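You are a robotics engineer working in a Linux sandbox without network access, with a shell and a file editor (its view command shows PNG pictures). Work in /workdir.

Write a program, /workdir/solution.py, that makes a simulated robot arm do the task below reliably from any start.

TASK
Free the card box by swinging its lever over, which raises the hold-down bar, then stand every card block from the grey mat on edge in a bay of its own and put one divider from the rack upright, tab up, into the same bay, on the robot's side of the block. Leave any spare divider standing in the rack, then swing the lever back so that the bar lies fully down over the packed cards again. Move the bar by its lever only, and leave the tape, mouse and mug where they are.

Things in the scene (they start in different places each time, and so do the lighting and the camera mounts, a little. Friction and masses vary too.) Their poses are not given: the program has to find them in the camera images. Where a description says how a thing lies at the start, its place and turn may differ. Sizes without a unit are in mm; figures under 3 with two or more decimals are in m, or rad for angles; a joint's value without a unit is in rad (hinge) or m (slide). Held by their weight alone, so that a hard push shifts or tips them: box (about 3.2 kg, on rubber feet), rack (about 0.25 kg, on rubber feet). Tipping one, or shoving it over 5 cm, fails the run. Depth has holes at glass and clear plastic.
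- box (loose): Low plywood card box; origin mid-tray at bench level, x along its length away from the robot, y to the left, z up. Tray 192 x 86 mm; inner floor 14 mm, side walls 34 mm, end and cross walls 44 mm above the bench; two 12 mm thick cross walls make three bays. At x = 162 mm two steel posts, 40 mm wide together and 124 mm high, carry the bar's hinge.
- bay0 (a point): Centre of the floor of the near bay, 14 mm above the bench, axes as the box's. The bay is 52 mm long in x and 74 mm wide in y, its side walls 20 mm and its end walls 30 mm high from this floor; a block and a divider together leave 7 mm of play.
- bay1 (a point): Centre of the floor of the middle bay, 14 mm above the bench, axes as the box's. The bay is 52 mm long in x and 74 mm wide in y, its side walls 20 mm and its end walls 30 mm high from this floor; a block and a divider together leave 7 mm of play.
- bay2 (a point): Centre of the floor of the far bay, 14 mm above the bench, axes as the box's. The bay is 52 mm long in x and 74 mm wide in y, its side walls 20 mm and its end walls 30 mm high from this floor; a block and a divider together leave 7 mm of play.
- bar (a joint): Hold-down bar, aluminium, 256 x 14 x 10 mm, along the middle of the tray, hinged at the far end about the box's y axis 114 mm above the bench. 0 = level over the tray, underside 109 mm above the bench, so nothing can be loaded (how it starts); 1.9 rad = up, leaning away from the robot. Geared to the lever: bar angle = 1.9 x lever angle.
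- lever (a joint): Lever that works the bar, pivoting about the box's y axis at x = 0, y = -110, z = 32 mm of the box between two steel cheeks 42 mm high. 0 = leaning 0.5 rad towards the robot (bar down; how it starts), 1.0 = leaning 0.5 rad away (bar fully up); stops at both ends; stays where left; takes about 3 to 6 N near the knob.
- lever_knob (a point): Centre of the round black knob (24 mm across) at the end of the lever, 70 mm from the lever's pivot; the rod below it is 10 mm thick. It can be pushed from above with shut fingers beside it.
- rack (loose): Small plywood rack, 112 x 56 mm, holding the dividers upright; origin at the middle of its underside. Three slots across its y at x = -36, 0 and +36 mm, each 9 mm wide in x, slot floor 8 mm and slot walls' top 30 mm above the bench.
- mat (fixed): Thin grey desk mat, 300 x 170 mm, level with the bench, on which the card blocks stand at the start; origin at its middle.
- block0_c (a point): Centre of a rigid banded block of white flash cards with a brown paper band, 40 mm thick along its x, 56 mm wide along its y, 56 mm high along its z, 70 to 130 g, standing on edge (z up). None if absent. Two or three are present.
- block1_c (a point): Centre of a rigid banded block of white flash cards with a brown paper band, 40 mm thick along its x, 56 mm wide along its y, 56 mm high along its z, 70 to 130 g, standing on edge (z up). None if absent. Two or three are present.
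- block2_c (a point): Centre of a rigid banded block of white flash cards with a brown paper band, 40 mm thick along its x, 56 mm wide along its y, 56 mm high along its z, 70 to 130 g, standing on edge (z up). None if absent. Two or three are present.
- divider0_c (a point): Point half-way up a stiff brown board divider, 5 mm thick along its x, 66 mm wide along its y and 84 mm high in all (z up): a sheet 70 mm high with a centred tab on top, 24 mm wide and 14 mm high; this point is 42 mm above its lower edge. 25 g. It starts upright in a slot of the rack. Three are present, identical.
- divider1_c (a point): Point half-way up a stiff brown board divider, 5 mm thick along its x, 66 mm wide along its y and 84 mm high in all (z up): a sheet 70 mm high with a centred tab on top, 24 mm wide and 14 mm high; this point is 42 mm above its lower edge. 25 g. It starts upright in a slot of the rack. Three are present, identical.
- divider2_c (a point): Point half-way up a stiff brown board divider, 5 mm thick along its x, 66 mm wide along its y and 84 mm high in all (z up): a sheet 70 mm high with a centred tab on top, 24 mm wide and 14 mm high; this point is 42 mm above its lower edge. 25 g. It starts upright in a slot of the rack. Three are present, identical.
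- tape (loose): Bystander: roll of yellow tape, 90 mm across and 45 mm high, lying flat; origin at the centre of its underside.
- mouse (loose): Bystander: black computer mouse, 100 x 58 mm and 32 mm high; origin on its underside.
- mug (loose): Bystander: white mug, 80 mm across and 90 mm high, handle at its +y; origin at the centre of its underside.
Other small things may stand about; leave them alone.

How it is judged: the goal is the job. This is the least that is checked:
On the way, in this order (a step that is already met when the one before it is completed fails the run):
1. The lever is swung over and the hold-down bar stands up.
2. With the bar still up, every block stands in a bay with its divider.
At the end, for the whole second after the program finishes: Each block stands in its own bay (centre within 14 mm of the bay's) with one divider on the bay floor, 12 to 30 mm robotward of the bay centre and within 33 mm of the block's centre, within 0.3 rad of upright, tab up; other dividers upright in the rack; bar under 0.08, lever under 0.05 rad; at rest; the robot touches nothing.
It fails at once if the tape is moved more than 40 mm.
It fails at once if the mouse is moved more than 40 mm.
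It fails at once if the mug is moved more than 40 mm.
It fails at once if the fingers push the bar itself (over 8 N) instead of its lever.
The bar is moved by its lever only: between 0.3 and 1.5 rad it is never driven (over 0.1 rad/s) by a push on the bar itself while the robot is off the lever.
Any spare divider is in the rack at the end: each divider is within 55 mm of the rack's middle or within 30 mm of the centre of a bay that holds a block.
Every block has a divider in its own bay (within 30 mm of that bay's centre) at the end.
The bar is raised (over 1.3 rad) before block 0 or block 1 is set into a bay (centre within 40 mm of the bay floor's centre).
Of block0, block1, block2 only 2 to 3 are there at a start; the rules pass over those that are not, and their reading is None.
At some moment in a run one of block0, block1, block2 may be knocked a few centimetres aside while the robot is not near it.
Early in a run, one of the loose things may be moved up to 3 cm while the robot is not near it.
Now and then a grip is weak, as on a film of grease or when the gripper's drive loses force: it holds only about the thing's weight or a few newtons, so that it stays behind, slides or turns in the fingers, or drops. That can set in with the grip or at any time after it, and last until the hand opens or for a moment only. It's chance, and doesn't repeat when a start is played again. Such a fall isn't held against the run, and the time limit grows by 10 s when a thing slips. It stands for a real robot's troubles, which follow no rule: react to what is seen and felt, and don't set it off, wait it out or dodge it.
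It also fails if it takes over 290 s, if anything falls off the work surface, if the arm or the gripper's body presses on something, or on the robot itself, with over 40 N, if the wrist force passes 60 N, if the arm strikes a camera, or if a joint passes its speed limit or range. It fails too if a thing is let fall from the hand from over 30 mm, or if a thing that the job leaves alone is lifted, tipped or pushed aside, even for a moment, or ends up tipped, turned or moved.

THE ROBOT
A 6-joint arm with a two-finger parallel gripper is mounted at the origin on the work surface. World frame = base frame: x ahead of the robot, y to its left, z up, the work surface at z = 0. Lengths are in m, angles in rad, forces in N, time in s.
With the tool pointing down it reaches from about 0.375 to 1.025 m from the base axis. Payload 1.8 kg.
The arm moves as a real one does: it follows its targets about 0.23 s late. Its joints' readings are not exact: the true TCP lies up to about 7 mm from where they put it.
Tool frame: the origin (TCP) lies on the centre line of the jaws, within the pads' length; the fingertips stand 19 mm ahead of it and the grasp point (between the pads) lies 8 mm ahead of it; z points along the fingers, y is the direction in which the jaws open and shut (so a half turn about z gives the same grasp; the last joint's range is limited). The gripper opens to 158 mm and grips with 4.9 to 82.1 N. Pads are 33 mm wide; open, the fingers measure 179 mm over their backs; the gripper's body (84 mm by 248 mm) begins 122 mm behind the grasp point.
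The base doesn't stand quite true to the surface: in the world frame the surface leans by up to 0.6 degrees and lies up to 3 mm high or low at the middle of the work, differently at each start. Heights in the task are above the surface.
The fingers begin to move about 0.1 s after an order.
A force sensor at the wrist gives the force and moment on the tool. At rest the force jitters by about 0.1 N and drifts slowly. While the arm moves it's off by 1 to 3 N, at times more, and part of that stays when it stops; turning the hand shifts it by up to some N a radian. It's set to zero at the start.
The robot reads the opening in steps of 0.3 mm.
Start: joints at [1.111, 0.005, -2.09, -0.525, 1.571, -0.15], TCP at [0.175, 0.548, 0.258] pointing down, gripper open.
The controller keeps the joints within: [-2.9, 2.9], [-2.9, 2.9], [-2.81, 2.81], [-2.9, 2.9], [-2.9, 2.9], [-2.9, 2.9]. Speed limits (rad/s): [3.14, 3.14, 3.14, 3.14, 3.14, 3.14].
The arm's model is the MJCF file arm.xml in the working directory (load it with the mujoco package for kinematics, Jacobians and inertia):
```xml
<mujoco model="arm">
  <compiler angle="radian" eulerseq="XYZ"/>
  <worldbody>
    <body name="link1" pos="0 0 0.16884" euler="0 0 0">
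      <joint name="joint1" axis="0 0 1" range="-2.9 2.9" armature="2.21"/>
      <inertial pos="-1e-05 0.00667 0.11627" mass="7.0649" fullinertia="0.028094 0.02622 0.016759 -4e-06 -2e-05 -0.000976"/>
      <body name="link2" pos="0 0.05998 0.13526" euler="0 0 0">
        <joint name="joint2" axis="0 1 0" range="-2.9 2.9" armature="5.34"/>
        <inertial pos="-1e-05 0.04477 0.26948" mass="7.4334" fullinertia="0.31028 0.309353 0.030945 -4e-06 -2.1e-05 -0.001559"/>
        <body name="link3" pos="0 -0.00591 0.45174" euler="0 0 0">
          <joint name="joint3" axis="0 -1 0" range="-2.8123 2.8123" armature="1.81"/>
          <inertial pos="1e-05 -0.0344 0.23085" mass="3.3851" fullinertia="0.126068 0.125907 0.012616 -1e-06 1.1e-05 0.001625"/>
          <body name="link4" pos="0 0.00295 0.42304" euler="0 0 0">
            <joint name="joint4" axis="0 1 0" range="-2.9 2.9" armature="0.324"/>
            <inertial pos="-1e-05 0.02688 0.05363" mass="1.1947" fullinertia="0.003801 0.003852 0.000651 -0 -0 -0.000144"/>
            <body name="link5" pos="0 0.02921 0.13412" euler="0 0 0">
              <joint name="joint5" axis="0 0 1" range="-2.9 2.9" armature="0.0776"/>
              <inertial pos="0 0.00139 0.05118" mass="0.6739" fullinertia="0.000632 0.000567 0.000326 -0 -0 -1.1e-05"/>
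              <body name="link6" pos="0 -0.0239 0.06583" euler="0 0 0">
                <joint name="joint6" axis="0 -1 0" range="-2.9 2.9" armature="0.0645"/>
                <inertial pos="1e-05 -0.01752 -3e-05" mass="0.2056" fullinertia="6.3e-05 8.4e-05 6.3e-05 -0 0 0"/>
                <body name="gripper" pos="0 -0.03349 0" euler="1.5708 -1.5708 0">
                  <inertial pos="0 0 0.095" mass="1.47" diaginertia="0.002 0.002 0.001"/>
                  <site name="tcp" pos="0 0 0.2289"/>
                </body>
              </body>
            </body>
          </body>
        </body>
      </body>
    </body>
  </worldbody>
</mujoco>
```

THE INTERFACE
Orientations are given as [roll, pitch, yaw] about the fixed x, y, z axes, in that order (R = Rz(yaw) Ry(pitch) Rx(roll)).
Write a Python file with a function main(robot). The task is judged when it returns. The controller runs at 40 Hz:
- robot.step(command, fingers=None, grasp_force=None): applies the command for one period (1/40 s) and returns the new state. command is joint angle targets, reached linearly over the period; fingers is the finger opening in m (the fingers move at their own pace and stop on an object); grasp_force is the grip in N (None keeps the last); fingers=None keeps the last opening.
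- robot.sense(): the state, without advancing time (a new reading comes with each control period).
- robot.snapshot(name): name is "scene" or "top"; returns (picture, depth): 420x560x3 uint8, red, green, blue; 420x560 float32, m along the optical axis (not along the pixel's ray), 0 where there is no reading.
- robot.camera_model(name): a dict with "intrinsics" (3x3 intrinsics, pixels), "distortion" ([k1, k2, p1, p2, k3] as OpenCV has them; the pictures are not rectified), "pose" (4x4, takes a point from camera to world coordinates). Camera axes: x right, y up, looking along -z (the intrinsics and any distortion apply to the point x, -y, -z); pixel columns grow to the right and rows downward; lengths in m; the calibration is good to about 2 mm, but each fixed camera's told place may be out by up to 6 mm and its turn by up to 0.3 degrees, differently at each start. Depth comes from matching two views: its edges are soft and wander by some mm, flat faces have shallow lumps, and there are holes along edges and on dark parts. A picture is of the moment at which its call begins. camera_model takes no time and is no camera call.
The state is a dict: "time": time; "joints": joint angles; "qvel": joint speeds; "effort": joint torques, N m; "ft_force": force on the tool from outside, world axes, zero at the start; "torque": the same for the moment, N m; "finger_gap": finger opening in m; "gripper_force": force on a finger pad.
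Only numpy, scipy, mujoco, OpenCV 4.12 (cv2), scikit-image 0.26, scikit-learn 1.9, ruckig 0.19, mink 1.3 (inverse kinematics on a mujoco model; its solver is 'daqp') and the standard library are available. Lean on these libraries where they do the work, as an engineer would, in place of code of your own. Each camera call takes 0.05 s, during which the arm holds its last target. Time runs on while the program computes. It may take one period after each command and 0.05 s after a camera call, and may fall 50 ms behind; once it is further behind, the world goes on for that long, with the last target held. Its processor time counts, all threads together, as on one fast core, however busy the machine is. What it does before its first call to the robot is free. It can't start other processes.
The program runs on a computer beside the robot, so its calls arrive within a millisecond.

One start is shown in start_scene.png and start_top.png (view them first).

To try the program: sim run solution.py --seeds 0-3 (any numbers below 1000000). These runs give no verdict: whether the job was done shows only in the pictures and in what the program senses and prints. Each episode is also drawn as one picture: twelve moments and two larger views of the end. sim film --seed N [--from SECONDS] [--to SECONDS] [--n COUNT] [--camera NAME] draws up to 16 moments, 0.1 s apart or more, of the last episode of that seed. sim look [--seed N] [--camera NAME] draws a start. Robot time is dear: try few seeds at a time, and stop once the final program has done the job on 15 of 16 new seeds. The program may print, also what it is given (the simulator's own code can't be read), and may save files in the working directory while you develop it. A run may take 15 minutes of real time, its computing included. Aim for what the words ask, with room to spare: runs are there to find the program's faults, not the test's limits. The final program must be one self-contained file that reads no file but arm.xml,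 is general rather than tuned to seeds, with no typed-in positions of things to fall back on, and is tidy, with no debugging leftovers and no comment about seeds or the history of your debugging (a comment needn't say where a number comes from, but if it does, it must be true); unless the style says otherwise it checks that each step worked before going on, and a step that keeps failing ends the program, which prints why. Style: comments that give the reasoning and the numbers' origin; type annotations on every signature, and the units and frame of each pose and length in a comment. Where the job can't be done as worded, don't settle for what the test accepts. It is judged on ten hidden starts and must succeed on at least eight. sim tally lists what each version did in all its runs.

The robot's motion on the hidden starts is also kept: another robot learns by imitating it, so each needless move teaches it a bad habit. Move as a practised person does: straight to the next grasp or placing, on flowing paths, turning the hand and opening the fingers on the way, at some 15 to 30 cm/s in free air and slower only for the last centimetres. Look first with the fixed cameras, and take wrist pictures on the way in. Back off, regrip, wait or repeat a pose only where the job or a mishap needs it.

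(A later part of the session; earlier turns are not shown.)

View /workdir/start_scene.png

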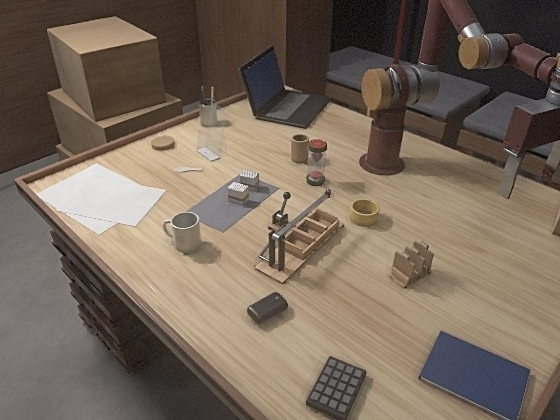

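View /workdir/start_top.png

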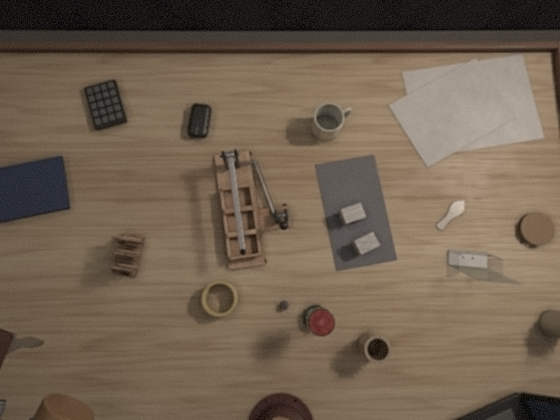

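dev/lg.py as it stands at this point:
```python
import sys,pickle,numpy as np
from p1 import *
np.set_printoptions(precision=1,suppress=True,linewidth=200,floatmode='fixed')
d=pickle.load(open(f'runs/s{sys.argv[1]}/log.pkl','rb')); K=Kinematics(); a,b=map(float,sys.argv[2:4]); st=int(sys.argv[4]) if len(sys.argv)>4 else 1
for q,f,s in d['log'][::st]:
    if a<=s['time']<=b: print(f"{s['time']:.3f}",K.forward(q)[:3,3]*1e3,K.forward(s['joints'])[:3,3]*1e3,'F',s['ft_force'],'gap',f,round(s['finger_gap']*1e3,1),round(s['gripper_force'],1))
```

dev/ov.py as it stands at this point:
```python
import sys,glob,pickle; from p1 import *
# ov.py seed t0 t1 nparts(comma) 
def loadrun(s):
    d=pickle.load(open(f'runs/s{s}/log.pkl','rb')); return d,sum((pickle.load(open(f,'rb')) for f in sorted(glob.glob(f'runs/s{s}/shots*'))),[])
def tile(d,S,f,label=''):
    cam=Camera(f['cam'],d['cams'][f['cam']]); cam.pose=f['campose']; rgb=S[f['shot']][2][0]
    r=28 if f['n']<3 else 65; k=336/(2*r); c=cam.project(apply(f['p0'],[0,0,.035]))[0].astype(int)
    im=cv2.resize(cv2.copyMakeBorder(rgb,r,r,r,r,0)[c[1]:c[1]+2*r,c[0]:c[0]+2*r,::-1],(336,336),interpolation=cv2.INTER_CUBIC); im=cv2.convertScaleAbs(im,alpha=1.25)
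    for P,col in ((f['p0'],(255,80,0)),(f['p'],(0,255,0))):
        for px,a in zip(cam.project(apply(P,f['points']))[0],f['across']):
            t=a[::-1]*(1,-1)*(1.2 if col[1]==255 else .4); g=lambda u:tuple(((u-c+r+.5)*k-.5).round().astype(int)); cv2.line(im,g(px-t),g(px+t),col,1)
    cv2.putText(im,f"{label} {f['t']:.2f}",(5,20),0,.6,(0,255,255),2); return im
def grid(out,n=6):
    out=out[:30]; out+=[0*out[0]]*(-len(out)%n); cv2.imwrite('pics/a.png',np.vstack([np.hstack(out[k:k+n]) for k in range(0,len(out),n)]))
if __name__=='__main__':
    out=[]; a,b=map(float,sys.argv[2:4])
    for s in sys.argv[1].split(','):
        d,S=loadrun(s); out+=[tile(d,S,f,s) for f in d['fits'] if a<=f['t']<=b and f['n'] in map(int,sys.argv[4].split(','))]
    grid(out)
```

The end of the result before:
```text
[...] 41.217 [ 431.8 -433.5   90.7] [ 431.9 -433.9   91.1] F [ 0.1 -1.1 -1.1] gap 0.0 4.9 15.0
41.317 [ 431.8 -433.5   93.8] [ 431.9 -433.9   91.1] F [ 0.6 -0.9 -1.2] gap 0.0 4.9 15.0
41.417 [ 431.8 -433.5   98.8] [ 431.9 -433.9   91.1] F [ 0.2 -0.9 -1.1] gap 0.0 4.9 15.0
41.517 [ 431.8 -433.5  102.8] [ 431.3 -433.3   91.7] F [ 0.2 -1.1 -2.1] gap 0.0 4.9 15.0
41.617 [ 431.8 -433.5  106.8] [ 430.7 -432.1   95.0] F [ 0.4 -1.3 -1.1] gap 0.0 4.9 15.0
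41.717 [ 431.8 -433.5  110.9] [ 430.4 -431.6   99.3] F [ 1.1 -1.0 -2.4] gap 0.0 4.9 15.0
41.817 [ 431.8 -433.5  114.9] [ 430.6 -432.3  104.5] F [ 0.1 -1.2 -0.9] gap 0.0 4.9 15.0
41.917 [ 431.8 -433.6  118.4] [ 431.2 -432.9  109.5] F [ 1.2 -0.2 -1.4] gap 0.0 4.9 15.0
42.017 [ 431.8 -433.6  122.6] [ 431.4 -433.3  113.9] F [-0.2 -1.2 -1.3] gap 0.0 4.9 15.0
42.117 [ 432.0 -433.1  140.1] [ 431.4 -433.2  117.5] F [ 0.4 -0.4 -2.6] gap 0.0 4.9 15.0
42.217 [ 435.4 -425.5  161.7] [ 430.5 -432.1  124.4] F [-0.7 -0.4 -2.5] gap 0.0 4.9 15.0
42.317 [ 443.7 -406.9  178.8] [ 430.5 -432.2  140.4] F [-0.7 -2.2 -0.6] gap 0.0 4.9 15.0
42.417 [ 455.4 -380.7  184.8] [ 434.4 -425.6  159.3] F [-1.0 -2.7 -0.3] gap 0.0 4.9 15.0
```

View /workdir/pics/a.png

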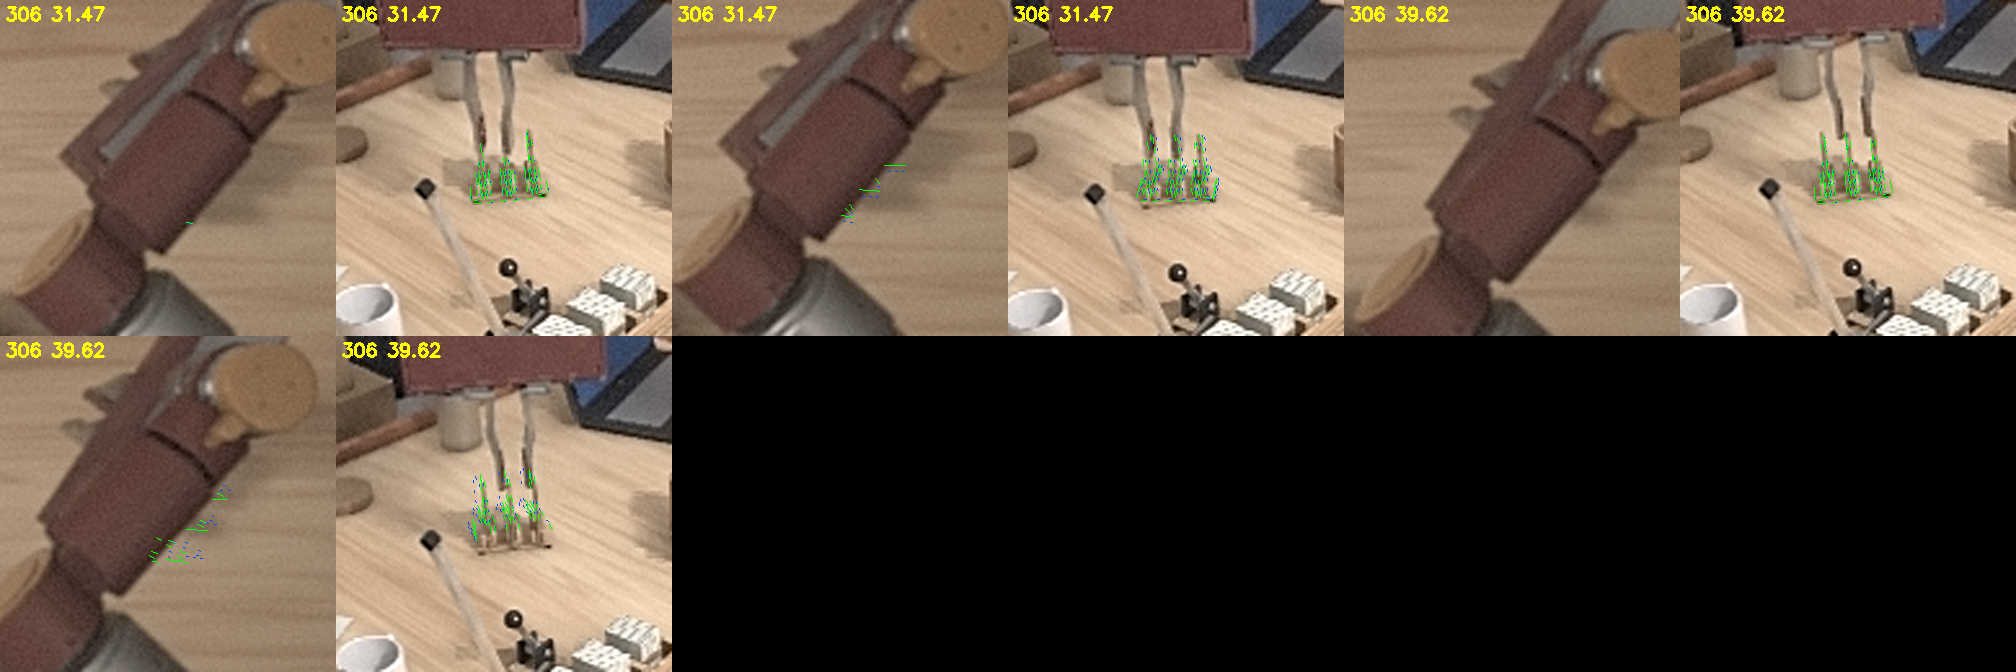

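```bash
cd /workdir; python -c "
import cv2,numpy as np
im=cv2.imread('pics/part_4_306.png'); out=[]
for k in range(4,16):
    t=im[225*(k//4):225*(k//4+1),300*(k%4):300*(k%4+1)]; out.append(cv2.resize(t[50:150,100:165],None,fx=5,fy=5,interpolation=cv2.INTER_CUBIC))
cv2.imwrite('pics/b.png',cv2.convertScaleAbs(np.vstack([np.hstack(out[:6]),np.hstack(out[6:])]),alpha=1.3))"; python dev/lg.py 306 43.5 64 4 | awk '{print}' | grep -v "gap 0.02[68]" | cut -c1-110 | awk 'NR%1==0' | head -120
```

View /workdir/pics/b.png

```text
43.617 [588.6 -81.6 184.3] [ 565.0 -140.6  188.8] F [ 1.6  0.8 -1.2] gap 0.0 4.9 15.0
43.717 [599.1 -57.8 184.5] [ 575.8 -116.4  188.9] F [ 0.0 -1.7 -2.2] gap 0.0 4.9 15.0
43.817 [605.5 -43.3 181.5] [587.0 -91.6 189.2] F [-0.4 -1.0 -2.9] gap 0.0 4.9 15.0
43.917 [607.4 -39.2 170.7] [596.8 -70.0 188.9] F [-0.1  0.1 -0.6] gap 0.0 4.9 15.0
44.017 [606.5 -41.2 163.2] [601.5 -55.1 182.8] F [-0.1  0.0 -1.3] gap 0.0 4.9 15.0
44.117 [606.3 -41.7 159.1] [604.1 -47.8 173.3] F [-0.9  0.5 -3.4] gap 0.0 4.9 15.0
44.217 [606.3 -41.7 153.4] [608.1 -45.9 168.8] F [ 0.7  0.0 -0.7] gap 0.0 4.9 15.0
44.317 [606.3 -41.7 147.9] [607.7 -44.1 161.9] F [ 0.4  0.4 -2.6] gap 0.0 4.9 15.0
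44.417 [607.8 -41.4 142.4] [606.7 -43.0 154.8] F [-1.0 -0.7 -1.5] gap 0.0 4.9 15.0
44.517 [610.0 -41.1 136.9] [607.1 -42.3 149.1] F [-0.5 -0.5 -1.0] gap 0.0 4.9 15.0
44.617 [609.1 -41.2 131.3] [608.5 -41.7 143.4] F [ 0.5 -0.0 -1.2] gap 0.0 4.9 15.0
44.717 [609.1 -41.1 125.8] [609.2 -41.5 137.8] F [ 0.6  0.1 -1.3] gap 0.0 4.9 15.0
44.817 [609.1 -41.1 120.3] [609.2 -41.2 132.0] F [-1.1 -0.2 -0.0] gap 0.0 4.9 15.0
44.917 [609.1 -41.0 114.7] [609.2 -41.2 126.5] F [ 0.2 -0.9 -1.0] gap 0.0 4.9 15.0
45.017 [609.2 -41.0 109.2] [609.3 -41.1 121.0] F [-0.5 -1.3 -1.2] gap 0.0 4.9 15.0
45.117 [609.4 -41.0 123.0] [612.4 -39.9 118.9] F [-4.3  3.1 14.8] gap 0.0 5.2 15.0
45.217 [609.4 -41.0 134.7] [611.9 -39.3 118.4] F [-4.2  2.7  8.8] gap 0.0 5.2 15.0
45.317 [609.3 -41.1 145.4] [607.8 -40.2 119.7] F [-1.0 -1.0 -1.6] gap 0.0 4.9 15.0
45.417 [609.3 -41.2 155.5] [605.8 -38.8 127.4] F [-1.6  0.7 -2.1] gap 0.0 4.9 15.0
45.517 [609.3 -41.2 164.9] [608.9 -40.1 141.5] F [-1.1 -1.5 -0.7] gap 0.0 4.9 15.0
45.617 [609.2 -41.3 166.4] [609.4 -40.0 152.9] F [-1.0 -1.1 -1.7] gap 0.0 4.9 15.0
45.717 [609.3 -41.2 164.6] [610.1 -40.3 161.5] F [-0.3 -0.2 -0.2] gap 0.0 4.9 15.0
45.867 [609.3 -41.2 164.6] [609.0 -40.4 163.6] F [ 0.1 -1.1 -1.8] gap 0.0 4.9 15.0
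46.017 [609.3 -41.2 164.5] [608.7 -40.4 163.6] F [-0.4 -0.4 -1.5] gap 0.0 4.9 15.0
46.117 [609.4 -41.2 164.4] [609.1 -40.4 164.0] F [-0.4 -0.2 -1.3] gap 0.0 4.9 15.0
46.217 [609.4 -41.4 164.4] [609.3 -40.5 164.2] F [-0.3 -0.3 -1.9] gap 0.0 4.9 15.0
46.317 [609.2 -41.9 164.3] [609.1 -40.4 164.1] F [-0.8 -0.5 -1.9] gap 0.0 4.9 15.0
46.417 [608.9 -42.6 164.3] [609.1 -39.3 164.0] F [-0.1  0.5 -1.7] gap 0.0 4.9 15.0
46.517 [608.6 -43.5 164.3] [608.9 -40.3 164.1] F [-0.4 -0.8 -1.5] gap 0.0 4.9 15.0
46.617 [608.4 -44.2 164.2] [608.9 -41.7 164.8] F [-1.2 -0.1 -1.8] gap 0.0 4.9 15.0
46.717 [608.2 -44.7 164.2] [609.0 -43.1 166.4] F [-1.0 -1.4 -2.7] gap 0.0 4.9 15.0
46.817 [608.2 -44.8 162.7] [609.4 -44.6 167.9] F [-0.7 -1.0 -0.3] gap 0.0 4.9 15.0
46.917 [608.2 -44.7 155.4] [609.3 -45.5 167.6] F [-0.7 -1.3 -0.7] gap 0.0 4.9 15.0
47.017 [608.3 -44.7 149.8] [609.3 -45.4 163.7] F [-0.6 -0.5 -1.2] gap 0.0 4.9 15.0
47.117 [611.2 -44.2 144.2] [608.0 -44.7 157.1] F [-1.1 -1.2 -1.6] gap 0.0 4.9 15.0
47.217 [611.2 -44.2 138.7] [610.9 -44.9 152.6] F [-0.4 -0.7 -0.4] gap 0.0 4.9 15.0
47.317 [611.0 -44.2 133.2] [611.5 -45.0 146.0] F [-0.7 -0.5 -1.0] gap 0.0 4.9 15.0
47.417 [611.0 -44.1 127.7] [611.0 -44.5 139.6] F [ 0.2  0.2 -1.6] gap 0.0 4.9 15.0
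47.517 [611.0 -44.1 122.1] [611.1 -44.7 134.0] F [-0.7 -0.7 -1.7] gap 0.0 4.9 15.0
47.617 [611.1 -44.1 116.6] [611.2 -44.6 128.4] F [ 0.0 -0.9 -0.5] gap 0.0 4.9 15.0
47.717 [611.1 -44.0 111.1] [611.1 -44.6 122.9] F [-0.9 -0.5 -1.0] gap 0.0 4.9 15.0
47.817 [611.1 -44.0 105.6] [611.2 -44.5 117.4] F [-1.1 -0.2 -1.9] gap 0.0 4.9 15.0
47.917 [611.1 -44.0 102.6] [611.4 -44.6 112.0] F [-2.7 -1.9  6.3] gap 0.0 4.9 15.0
51.567 [ 403.0 -411.7   91.1] [ 403.1 -411.7   91.4] F [ 0.1 -0.8 -1.1] gap 0.0 23.7 0.0
51.717 [ 402.9 -411.6   91.2] [ 403.3 -412.0   91.6] F [ 0.4 -0.7 -1.3] gap 0.0 4.9 15.0
51.817 [ 402.8 -411.6   94.3] [ 403.2 -412.0   91.6] F [ 0.4 -0.6 -1.2] gap 0.0 4.9 15.0
51.917 [ 402.8 -411.6   99.2] [ 403.2 -412.0   91.6] F [ 0.4 -0.9 -1.2] gap 0.0 4.9 15.0
52.017 [ 402.8 -411.6  103.3] [ 402.6 -411.4   92.5] F [-0.3 -0.7 -2.3] gap 0.0 4.9 15.0
52.117 [ 402.8 -411.6  107.3] [ 401.9 -410.3   96.0] F [-0.5 -0.8 -1.1] gap 0.0 4.9 15.0
52.217 [ 402.7 -411.6  111.3] [ 401.5 -409.4  100.0] F [ 1.3 -1.4 -2.3] gap 0.0 4.9 15.0
52.317 [ 402.7 -411.6  115.3] [ 401.6 -410.1  104.9] F [ 0.7 -1.3 -2.1] gap 0.0 4.9 15.0
52.417 [ 402.7 -411.6  118.9] [ 402.2 -410.6  109.8] F [ 0.5 -0.6 -1.0] gap 0.0 4.9 15.0
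52.517 [ 402.7 -411.7  123.1] [ 402.5 -411.2  114.3] F [ 0.0 -0.2 -0.7] gap 0.0 4.9 15.0
52.617 [ 402.9 -411.2  140.6] [ 402.4 -411.1  117.9] F [-0.5 -1.4 -1.6] gap 0.0 4.9 15.0
52.717 [ 405.9 -403.4  162.2] [ 401.6 -409.9  124.9] F [ 0.4 -0.9 -2.8] gap 0.0 4.9 15.0
52.817 [ 413.3 -384.4  179.3] [ 401.5 -410.0  140.8] F [ 0.1 -0.9 -3.0] gap 0.0 4.9 15.0
52.917 [ 423.7 -357.7  185.3] [ 404.4 -403.5  159.6] F [-0.4 -1.1 -0.9] gap 0.0 4.9 15.0
53.017 [ 434.1 -331.2  183.4] [ 412.4 -388.0  175.5] F [-2.3 -0.8 -0.3] gap 0.0 4.9 15.0
53.117 [ 444.0 -305.9  182.8] [ 423.8 -367.9  185.7] F [-0.4 -1.6  0.7] gap 0.0 4.9 15.0
53.217 [ 453.8 -280.6  182.9] [ 432.6 -342.0  186.1] F [-2.9 -0.4 -0.7] gap 0.0 4.9 15.0
53.317 [ 463.7 -255.3  183.1] [ 442.5 -316.8  186.6] F [-1.1  0.7 -0.6] gap 0.0 4.9 15.0
53.417 [ 473.6 -229.9  183.3] [ 452.7 -291.7  187.1] F [ 0.9  0.5 -2.8] gap 0.0 4.9 15.0
53.517 [ 483.4 -204.6  183.5] [ 462.8 -266.5  187.3] F [-0.6 -0.9 -1.7] gap 0.0 4.9 15.0
53.617 [ 493.3 -179.2  183.7] [ 473.0 -241.2  187.5] F [ 0.2 -0.5 -2.7] gap 0.0 4.9 15.0
53.717 [ 505.6 -147.5  183.9] [ 483.1 -216.0  187.7] F [ 0.8 -1.9 -3.3] gap 0.0 4.9 15.0
53.917 [ 522.8 -103.1  184.3] [ 502.6 -164.8  187.9] F [-1.2 -0.3 -0.9] gap 0.0 4.9 15.0
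54.017 [532.5 -77.7 184.6] [ 510.8 -139.3  188.0] F [-1.1 -0.4 -2.5] gap 0.0 4.9 15.0
54.117 [540.3 -57.6 184.2] [ 520.9 -113.6  188.6] F [ 0.7 -0.3 -2.8] gap 0.0 4.9 15.0
54.217 [543.8 -48.7 176.4] [530.4 -89.7 188.9] F [ 1.2  0.7 -0.3] gap 0.0 4.9 15.0
54.317 [543.8 -48.8 166.2] [536.4 -71.0 186.0] F [-0.1  0.3 -0.2] gap 0.0 4.9 15.0
54.417 [543.1 -50.5 161.6] [540.3 -60.1 178.4] F [ 0.0  0.6 -2.8] gap 0.0 4.9 15.0
54.517 [543.1 -50.5 156.3] [544.7 -56.6 172.6] F [-0.3  0.1 -0.8] gap 0.0 4.9 15.0
54.617 [543.2 -50.4 150.8] [544.2 -53.8 164.9] F [ 0.2  0.0 -0.7] gap 0.0 4.9 15.0
54.717 [543.3 -50.4 145.2] [543.6 -52.3 158.0] F [-0.4 -0.9 -1.8] gap 0.0 4.9 15.0
54.817 [546.1 -49.9 139.7] [543.7 -51.5 152.1] F [-0.9 -0.3 -1.6] gap 0.0 4.9 15.0
54.917 [546.2 -49.9 134.2] [544.5 -50.7 146.2] F [-0.6  0.0 -1.2] gap 0.0 4.9 15.0
55.017 [546.0 -49.9 128.6] [545.9 -50.3 140.7] F [-0.5 -0.3 -2.1] gap 0.0 4.9 15.0
55.117 [546.0 -49.9 123.1] [546.1 -50.1 135.0] F [-1.0  0.1 -0.9] gap 0.0 4.9 15.0
55.217 [546.0 -49.8 117.6] [546.1 -49.9 129.3] F [-0.2 -0.8 -1.9] gap 0.0 4.9 15.0
55.317 [546.0 -49.8 112.0] [546.2 -49.9 123.8] F [-0.4 -0.3 -1.8] gap 0.0 4.9 15.0
55.417 [546.1 -49.7 106.5] [546.2 -49.9 118.3] F [-0.8 -1.1 -1.2] gap 0.0 4.9 15.0
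55.517 [546.1 -49.7 101.0] [546.2 -49.8 112.8] F [-1.7 -0.6 -1.0] gap 0.0 4.9 15.0
55.617 [546.1 -49.7  99.5] [546.3 -49.8 107.2] F [-0.9 -1.4 -0.9] gap 0.0 4.9 15.0
55.717 [546.1 -49.7 100.8] [545.7 -49.7 102.3] F [-0.3 -0.8 -2.2] gap 0.0 4.9 15.0
59.267 [ 374.0 -390.1   91.1] [ 373.8 -389.9   91.4] F [ 0.3 -1.0 -0.9] gap 0.0 26.0 0.0
59.417 [ 374.0 -390.1   91.4] [ 374.1 -390.3   91.6] F [ 0.1 -0.5 -1.2] gap 0.0 4.9 15.0
59.517 [ 373.9 -390.1   94.5] [ 374.1 -390.4   91.6] F [ 0.3 -0.7 -1.3] gap 0.0 4.9 15.0
59.617 [ 373.9 -390.1   99.5] [ 374.1 -390.4   91.6] F [ 0.3 -0.8 -1.3] gap 0.0 4.9 15.0
59.717 [ 373.9 -390.1  103.6] [ 373.4 -389.7   92.8] F [ 0.2 -1.8 -1.7] gap 0.0 4.9 15.0
59.817 [ 373.9 -390.2  107.6] [ 372.5 -388.3   96.0] F [ 0.0 -1.7 -1.9] gap 0.0 4.9 15.0
59.917 [ 373.9 -390.2  111.6] [ 372.5 -388.1  100.5] F [ 0.4 -0.8 -1.9] gap 0.0 4.9 15.0
60.017 [ 373.9 -390.2  115.7] [ 373.1 -389.0  105.7] F [ 0.0 -0.4 -1.0] gap 0.0 4.9 15.0
60.117 [ 373.9 -390.2  119.2] [ 373.4 -389.6  110.5] F [ 0.6 -1.2 -0.8] gap 0.0 4.9 15.0
60.217 [ 373.9 -390.2  123.4] [ 373.7 -389.9  114.8] F [-0.2 -0.4 -1.1] gap 0.0 4.9 15.0
60.317 [ 374.3 -388.7  140.9] [ 373.5 -389.8  118.3] F [ 0.7 -0.7 -1.5] gap 0.0 4.9 15.0
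60.417 [ 377.8 -377.8  162.5] [ 372.6 -388.5  125.4] F [ 1.3 -0.8 -3.0] gap 0.0 4.9 15.0
60.517 [ 384.8 -355.9  179.6] [ 372.3 -387.5  141.2] F [-0.5 -2.4 -2.0] gap 0.0 4.9 15.0
60.617 [ 393.8 -327.9  185.5] [ 376.5 -377.6  159.9] F [ 1.1 -1.7 -1.5] gap 0.0 4.9 15.0
60.717 [ 402.4 -301.5  183.5] [ 384.8 -360.5  176.6] F [ 1.5 -2.9  1.0] gap 0.0 4.9 15.0
60.817 [ 410.7 -275.6  182.9] [ 394.4 -338.4  185.9] F [ 0.9 -0.9  0.8] gap 0.0 4.9 15.0
60.917 [ 419.0 -249.7  183.1] [ 401.5 -311.6  186.1] F [-0.6 -0.2 -1.4] gap 0.0 4.9 15.0
61.017 [ 427.3 -223.8  183.3] [ 410.0 -285.9  186.8] F [ 1.3  0.1 -2.1] gap 0.0 4.9 15.0
61.117 [ 435.6 -197.9  183.5] [ 418.6 -260.1  187.2] F [ 0.7 -1.2 -2.6] gap 0.0 4.9 15.0
61.217 [ 444.0 -172.0  183.7] [ 427.2 -234.3  187.4] F [-0.9 -1.6 -2.3] gap 0.0 4.9 15.0
61.417 [ 460.6 -120.1  184.0] [ 444.2 -182.9  187.8] F [-2.8 -2.2 -2.8] gap 0.0 4.9 15.0
61.517 [468.6 -94.0 184.1] [ 452.9 -157.1  188.0] F [ 0.0 -1.7 -2.4] gap 0.0 4.9 15.0
61.617 [476.0 -71.2 184.2] [ 461.3 -130.7  188.1] F [ 0.4  0.7 -2.5] gap 0.0 4.9 15.0
61.717 [479.8 -59.3 178.7] [ 467.8 -104.9  188.0] F [ 0.3 -0.3 -1.2] gap 0.0 4.9 15.0
61.817 [480.4 -57.6 167.9] [472.2 -83.4 185.5] F [-0.0  1.7 -2.8] gap 0.0 4.9 15.0
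61.917 [479.8 -59.8 161.8] [477.5 -71.4 180.9] F [-0.6  0.7 -1.2] gap 0.0 4.9 15.0
62.017 [479.7 -59.9 157.3] [481.4 -66.7 174.5] F [ 0.3 -1.3  0.1] gap 0.0 4.9 15.0
62.117 [479.8 -59.9 151.6] [479.7 -63.3 165.2] F [-0.4 -0.6 -1.3] gap 0.0 4.9 15.0
62.217 [479.8 -59.9 146.1] [480.1 -62.0 159.0] F [-0.7 -0.9 -2.2] gap 0.0 4.9 15.0
62.317 [482.1 -59.5 140.5] [480.1 -61.1 153.0] F [-1.3  0.1 -1.3] gap 0.0 4.9 15.0
62.417 [483.2 -59.3 135.0] [480.6 -60.3 147.0] F [-1.0 -0.8 -1.6] gap 0.0 4.9 15.0
62.517 [482.6 -59.4 129.5] [482.3 -59.9 141.5] F [ 0.5 -0.7 -1.8] gap 0.0 4.9 15.0
62.617 [482.6 -59.3 123.9] [482.7 -59.6 135.8] F [-1.0 -0.0 -1.3] gap 0.0 4.9 15.0
62.717 [482.6 -59.3 118.4] [482.7 -59.4 130.1] F [-0.3  0.6 -0.5] gap 0.0 4.9 15.0
62.817 [482.7 -59.3 112.8] [482.8 -59.4 124.6] F [-0.2 -0.5 -1.4] gap 0.0 4.9 15.0
62.917 [482.7 -59.2 107.3] [482.9 -59.4 119.1] F [-0.6 -0.5 -1.6] gap 0.0 4.9 15.0
```

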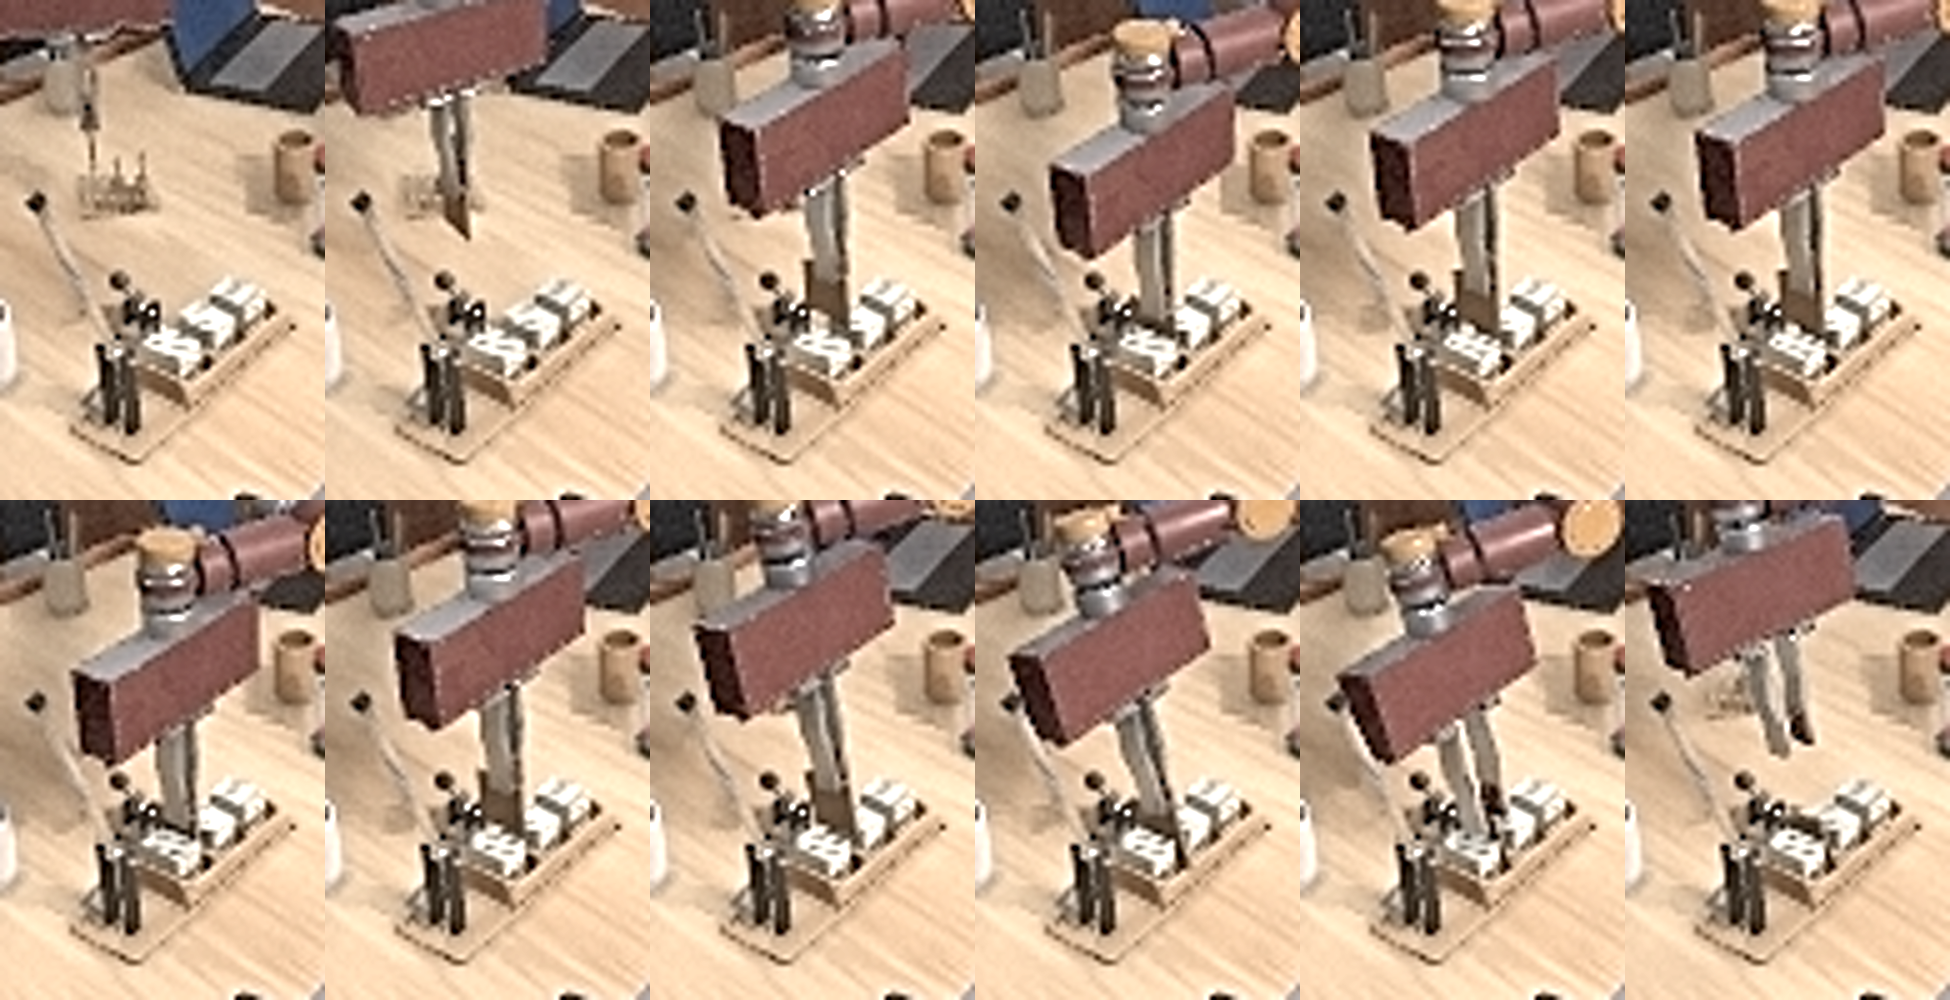

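```bash
cd /workdir; cp solution.py dev/sol.py; python dev/lg.py 306 47.8 49.2 2; cat dev/x_askew.py; for s in runs/s*; do python - <<E
import pickle
d=pickle.load(open('$s/log.pkl','rb')); L=[l for l in d['lines'] if 'While' in l or 'Done' in l or 'Stopped' in l]; print('$s',[l[:7]+l.split(':')[-1][:40] for l in L])
E
done; python dev/ov.py 306 43 50 2,1
```

View /workdir/pics/a.png

```text
47.817 [611.1 -44.0 105.6] [611.2 -44.5 117.4] F [-1.1 -0.2 -1.9] gap 0.0 4.9 15.0
47.867 [611.1 -44.0 103.1] [611.2 -44.6 114.6] F [-0.7 -1.3 -1.9] gap 0.0 4.9 15.0
47.917 [611.1 -44.0 102.6] [611.4 -44.6 112.0] F [-2.7 -1.9  6.3] gap 0.0 4.9 15.0
47.967 [612.0 -45.0 111.4] [612.6 -45.6 110.8] F [-2.8 -2.4  7.6] gap 0.028 4.9 15.0
48.067 [612.0 -45.1 111.4] [612.9 -45.9 108.5] F [ 0.3 -1.1 -0.4] gap 0.028 7.2 0.0
48.167 [611.9 -45.1 111.5] [612.0 -44.1 107.7] F [-1.0  0.1 -1.9] gap 0.028 24.4 0.0
48.217 [611.9 -45.1 113.1] [612.6 -45.8 108.5] F [ 0.5 -3.3  0.4] gap 0.028 26.6 0.0
48.267 [611.9 -45.1 116.2] [611.3 -44.3 107.6] F [ 0.3 -0.5  0.2] gap 0.028 27.6 0.0
48.317 [611.9 -45.2 118.5] [609.1 -42.9 106.5] F [-1.0  0.5 -2.9] gap 0.028 27.9 0.0
48.367 [611.9 -45.2 119.6] [608.5 -44.0 107.5] F [-0.3 -1.8 -2.8] gap 0.028 27.9 0.0
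48.417 [611.9 -45.2 121.2] [609.2 -44.2 110.1] F [-0.1 -2.1 -2.1] gap 0.028 27.9 0.0
48.467 [611.8 -45.2 126.6] [610.4 -43.4 113.3] F [-0.2  0.5 -1.1] gap 0.028 27.9 0.0
48.517 [611.8 -45.3 135.3] [610.9 -44.1 115.9] F [-0.1 -0.5 -0.9] gap 0.028 27.9 0.0
48.567 [611.7 -45.4 144.8] [610.6 -44.9 118.4] F [-1.0 -1.7 -2.0] gap 0.028 27.9 0.0
48.617 [611.0 -46.7 153.8] [610.1 -44.0 122.1] F [-0.2 -0.8 -2.1] gap 0.028 27.9 0.0
48.667 [608.9 -50.3 161.7] [610.0 -43.6 127.9] F [-0.3  0.7 -2.2] gap 0.028 27.9 0.0
48.717 [605.2 -56.9 167.4] [610.7 -44.5 135.6] F [ 1.4 -0.2 -1.7] gap 0.028 27.9 0.0
48.767 [600.1 -65.8 170.2] [611.2 -45.3 144.1] F [ 0.1  0.0 -1.2] gap 0.028 27.9 0.0
48.817 [593.8 -76.9 169.8] [610.5 -47.6 152.0] F [-0.2  1.1 -1.2] gap 0.026000000000000002 27.9 0.0
48.867 [586.7 -89.6 168.4] [608.5 -52.4 158.7] F [0.2 1.0 0.1] gap 0.026000000000000002 27.9 0.0
48.917 [ 579.4 -102.5  167.3] [606.6 -59.8 164.6] F [1.6 1.5 0.8] gap 0.026000000000000002 27.3 0.0
48.967 [ 572.4 -114.8  167.0] [603.5 -69.3 169.1] F [1.7 2.1 2.3] gap 0.026000000000000002 26.3 0.0
49.017 [ 565.6 -126.7  166.9] [596.7 -79.4 169.8] F [1.2 0.3 0.9] gap 0.026000000000000002 26.0 0.0
49.067 [ 558.9 -138.5  166.9] [587.8 -89.5 168.0] F [ 0.3  0.4 -1.6] gap 0.026000000000000002 26.0 0.0
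49.117 [ 552.2 -150.3  166.8] [ 580.0 -100.3  166.8] F [-0.7 -0.5 -2.0] gap 0.026000000000000002 26.0 0.0
49.167 [ 545.5 -162.1  166.7] [ 573.8 -111.9  167.2] F [ 0.3  2.2 -0.9] gap 0.026000000000000002 26.0 0.0

_lower=Job.lower; _done=[]
def _l(s,entry,seat,rim):
    if s.load.shape is DIVIDER and not _done:
        _done.append(1); d=planar(0,.012,0); _lower(s,entry@d,seat@d,rim); print('INJECT askew')
        s.arm.opening=.028
        for _ in range(20): s.arm.tick()
    return _lower(s,entry,seat,rim)
Job.lower=_l
runs/s0 [' 35.47  blocked.']
runs/s1 [' 10.95  the load has slipped from the fingers.']
runs/s100 [' 56.12  the box is packed and shut.']
runs/s101 [' 55.88  the box is packed and shut.']
runs/s2 [' 36.23  the grip went weak, so the load was set', ' 57.21  the box is packed and shut. [ 1.38  3.8']
runs/s20 [' 42.00  the box is packed and shut. [-0.26  2.1']
runs/s203 [' 15.81  a block is no longer standing where it ', ' 22.84  the fingers shut to 58 mm, not 56 mm.', ' 26.02  the fingers shut to 58 mm, not 56 mm.', ' 69.89  the box is packed and shut.']
runs/s204 [' 25.36  the grip went weak, so the load was set', ' 64.24  the box is packed and shut.']
runs/s21 [' 38.59  the box is packed and shut. [ 0.92  2.2']
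runs/s22 ['  4.46  the fingers met something beside the kn', ' 41.55  the box is packed and shut. [ 1.34  2.7']
runs/s23 [' 39.62  the box is packed and shut. [-0.22  2.9']
runs/s24 [' 33.64  the grip went weak, so the load was set', ' 45.62  the box is packed and shut. [  3.34   5']
runs/s25 [' 23.71  the load has slipped from the fingers.', ' 45.77  no divider is to be seen standing in ba', ' 51.69  the box is packed and shut. [  0.31   4']
runs/s26 [' 43.31  the box is packed and shut. [ 2.59 -0.9']
runs/s27 [' 26.72  the load has slipped from the fingers.', ' 37.52  there was no room to stand it up, so it', ' 74.13  the box is packed and shut. [ 1.48  3.3']
runs/s28 [' 28.37  the grip went weak, so the load was set', ' 38.57  the block in bay 1 is not standing on i', ' 65.84  the box is packed and shut. [ 2.62  3.1']
runs/s29 [' 11.23  the grip went weak, so the load was set', ' 45.76  the box is packed and shut. [-0.28  3.4']
runs/s3 [' 36.38  blocked.']
runs/s30 [' 31.53  the load has slipped from the fingers.', ' 45.78  the box is packed and shut. [ 1.4   1.5']
runs/s306 [' 34.29  the grip went weak, so the load was set', ' 69.24  the box is packed and shut.']
runs/s31 [' 55.11  the box is packed and shut. [ 1.38  2.4']
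runs/s32 [' 30.57  a block has been knocked into the divid', ' 56.63  the box is packed and shut. [ 2.78  1.1']
runs/s33 [' 13.38  the load has slipped from the fingers.', ' 60.44  the box is packed and shut. [ 0.54  1.0']
runs/s34 [' 20.66  the load has slipped from the fingers.', ' 62.77  the box is packed and shut. [ 1.5   3.3']
runs/s35 [' 11.57  the grip went weak, so the load was set', ' 32.99  the load has slipped from the fingers.', ' 45.91  a block has been knocked into the divid', ' 64.03  the box is packed and shut. [ 0.33  3.0']
runs/s36 [' 59.23  the box is packed and shut. [  0.55   3']
runs/s4 [' 51.15  the box is packed and shut. [ 0.87  3.3']
runs/s5 [' 11.00  the load has slipped from the fingers.', ' 34.83  the load has slipped from the fingers.', ' 40.80  the box is packed and shut. [ 1.09  4.0']
runs/s7 []
```

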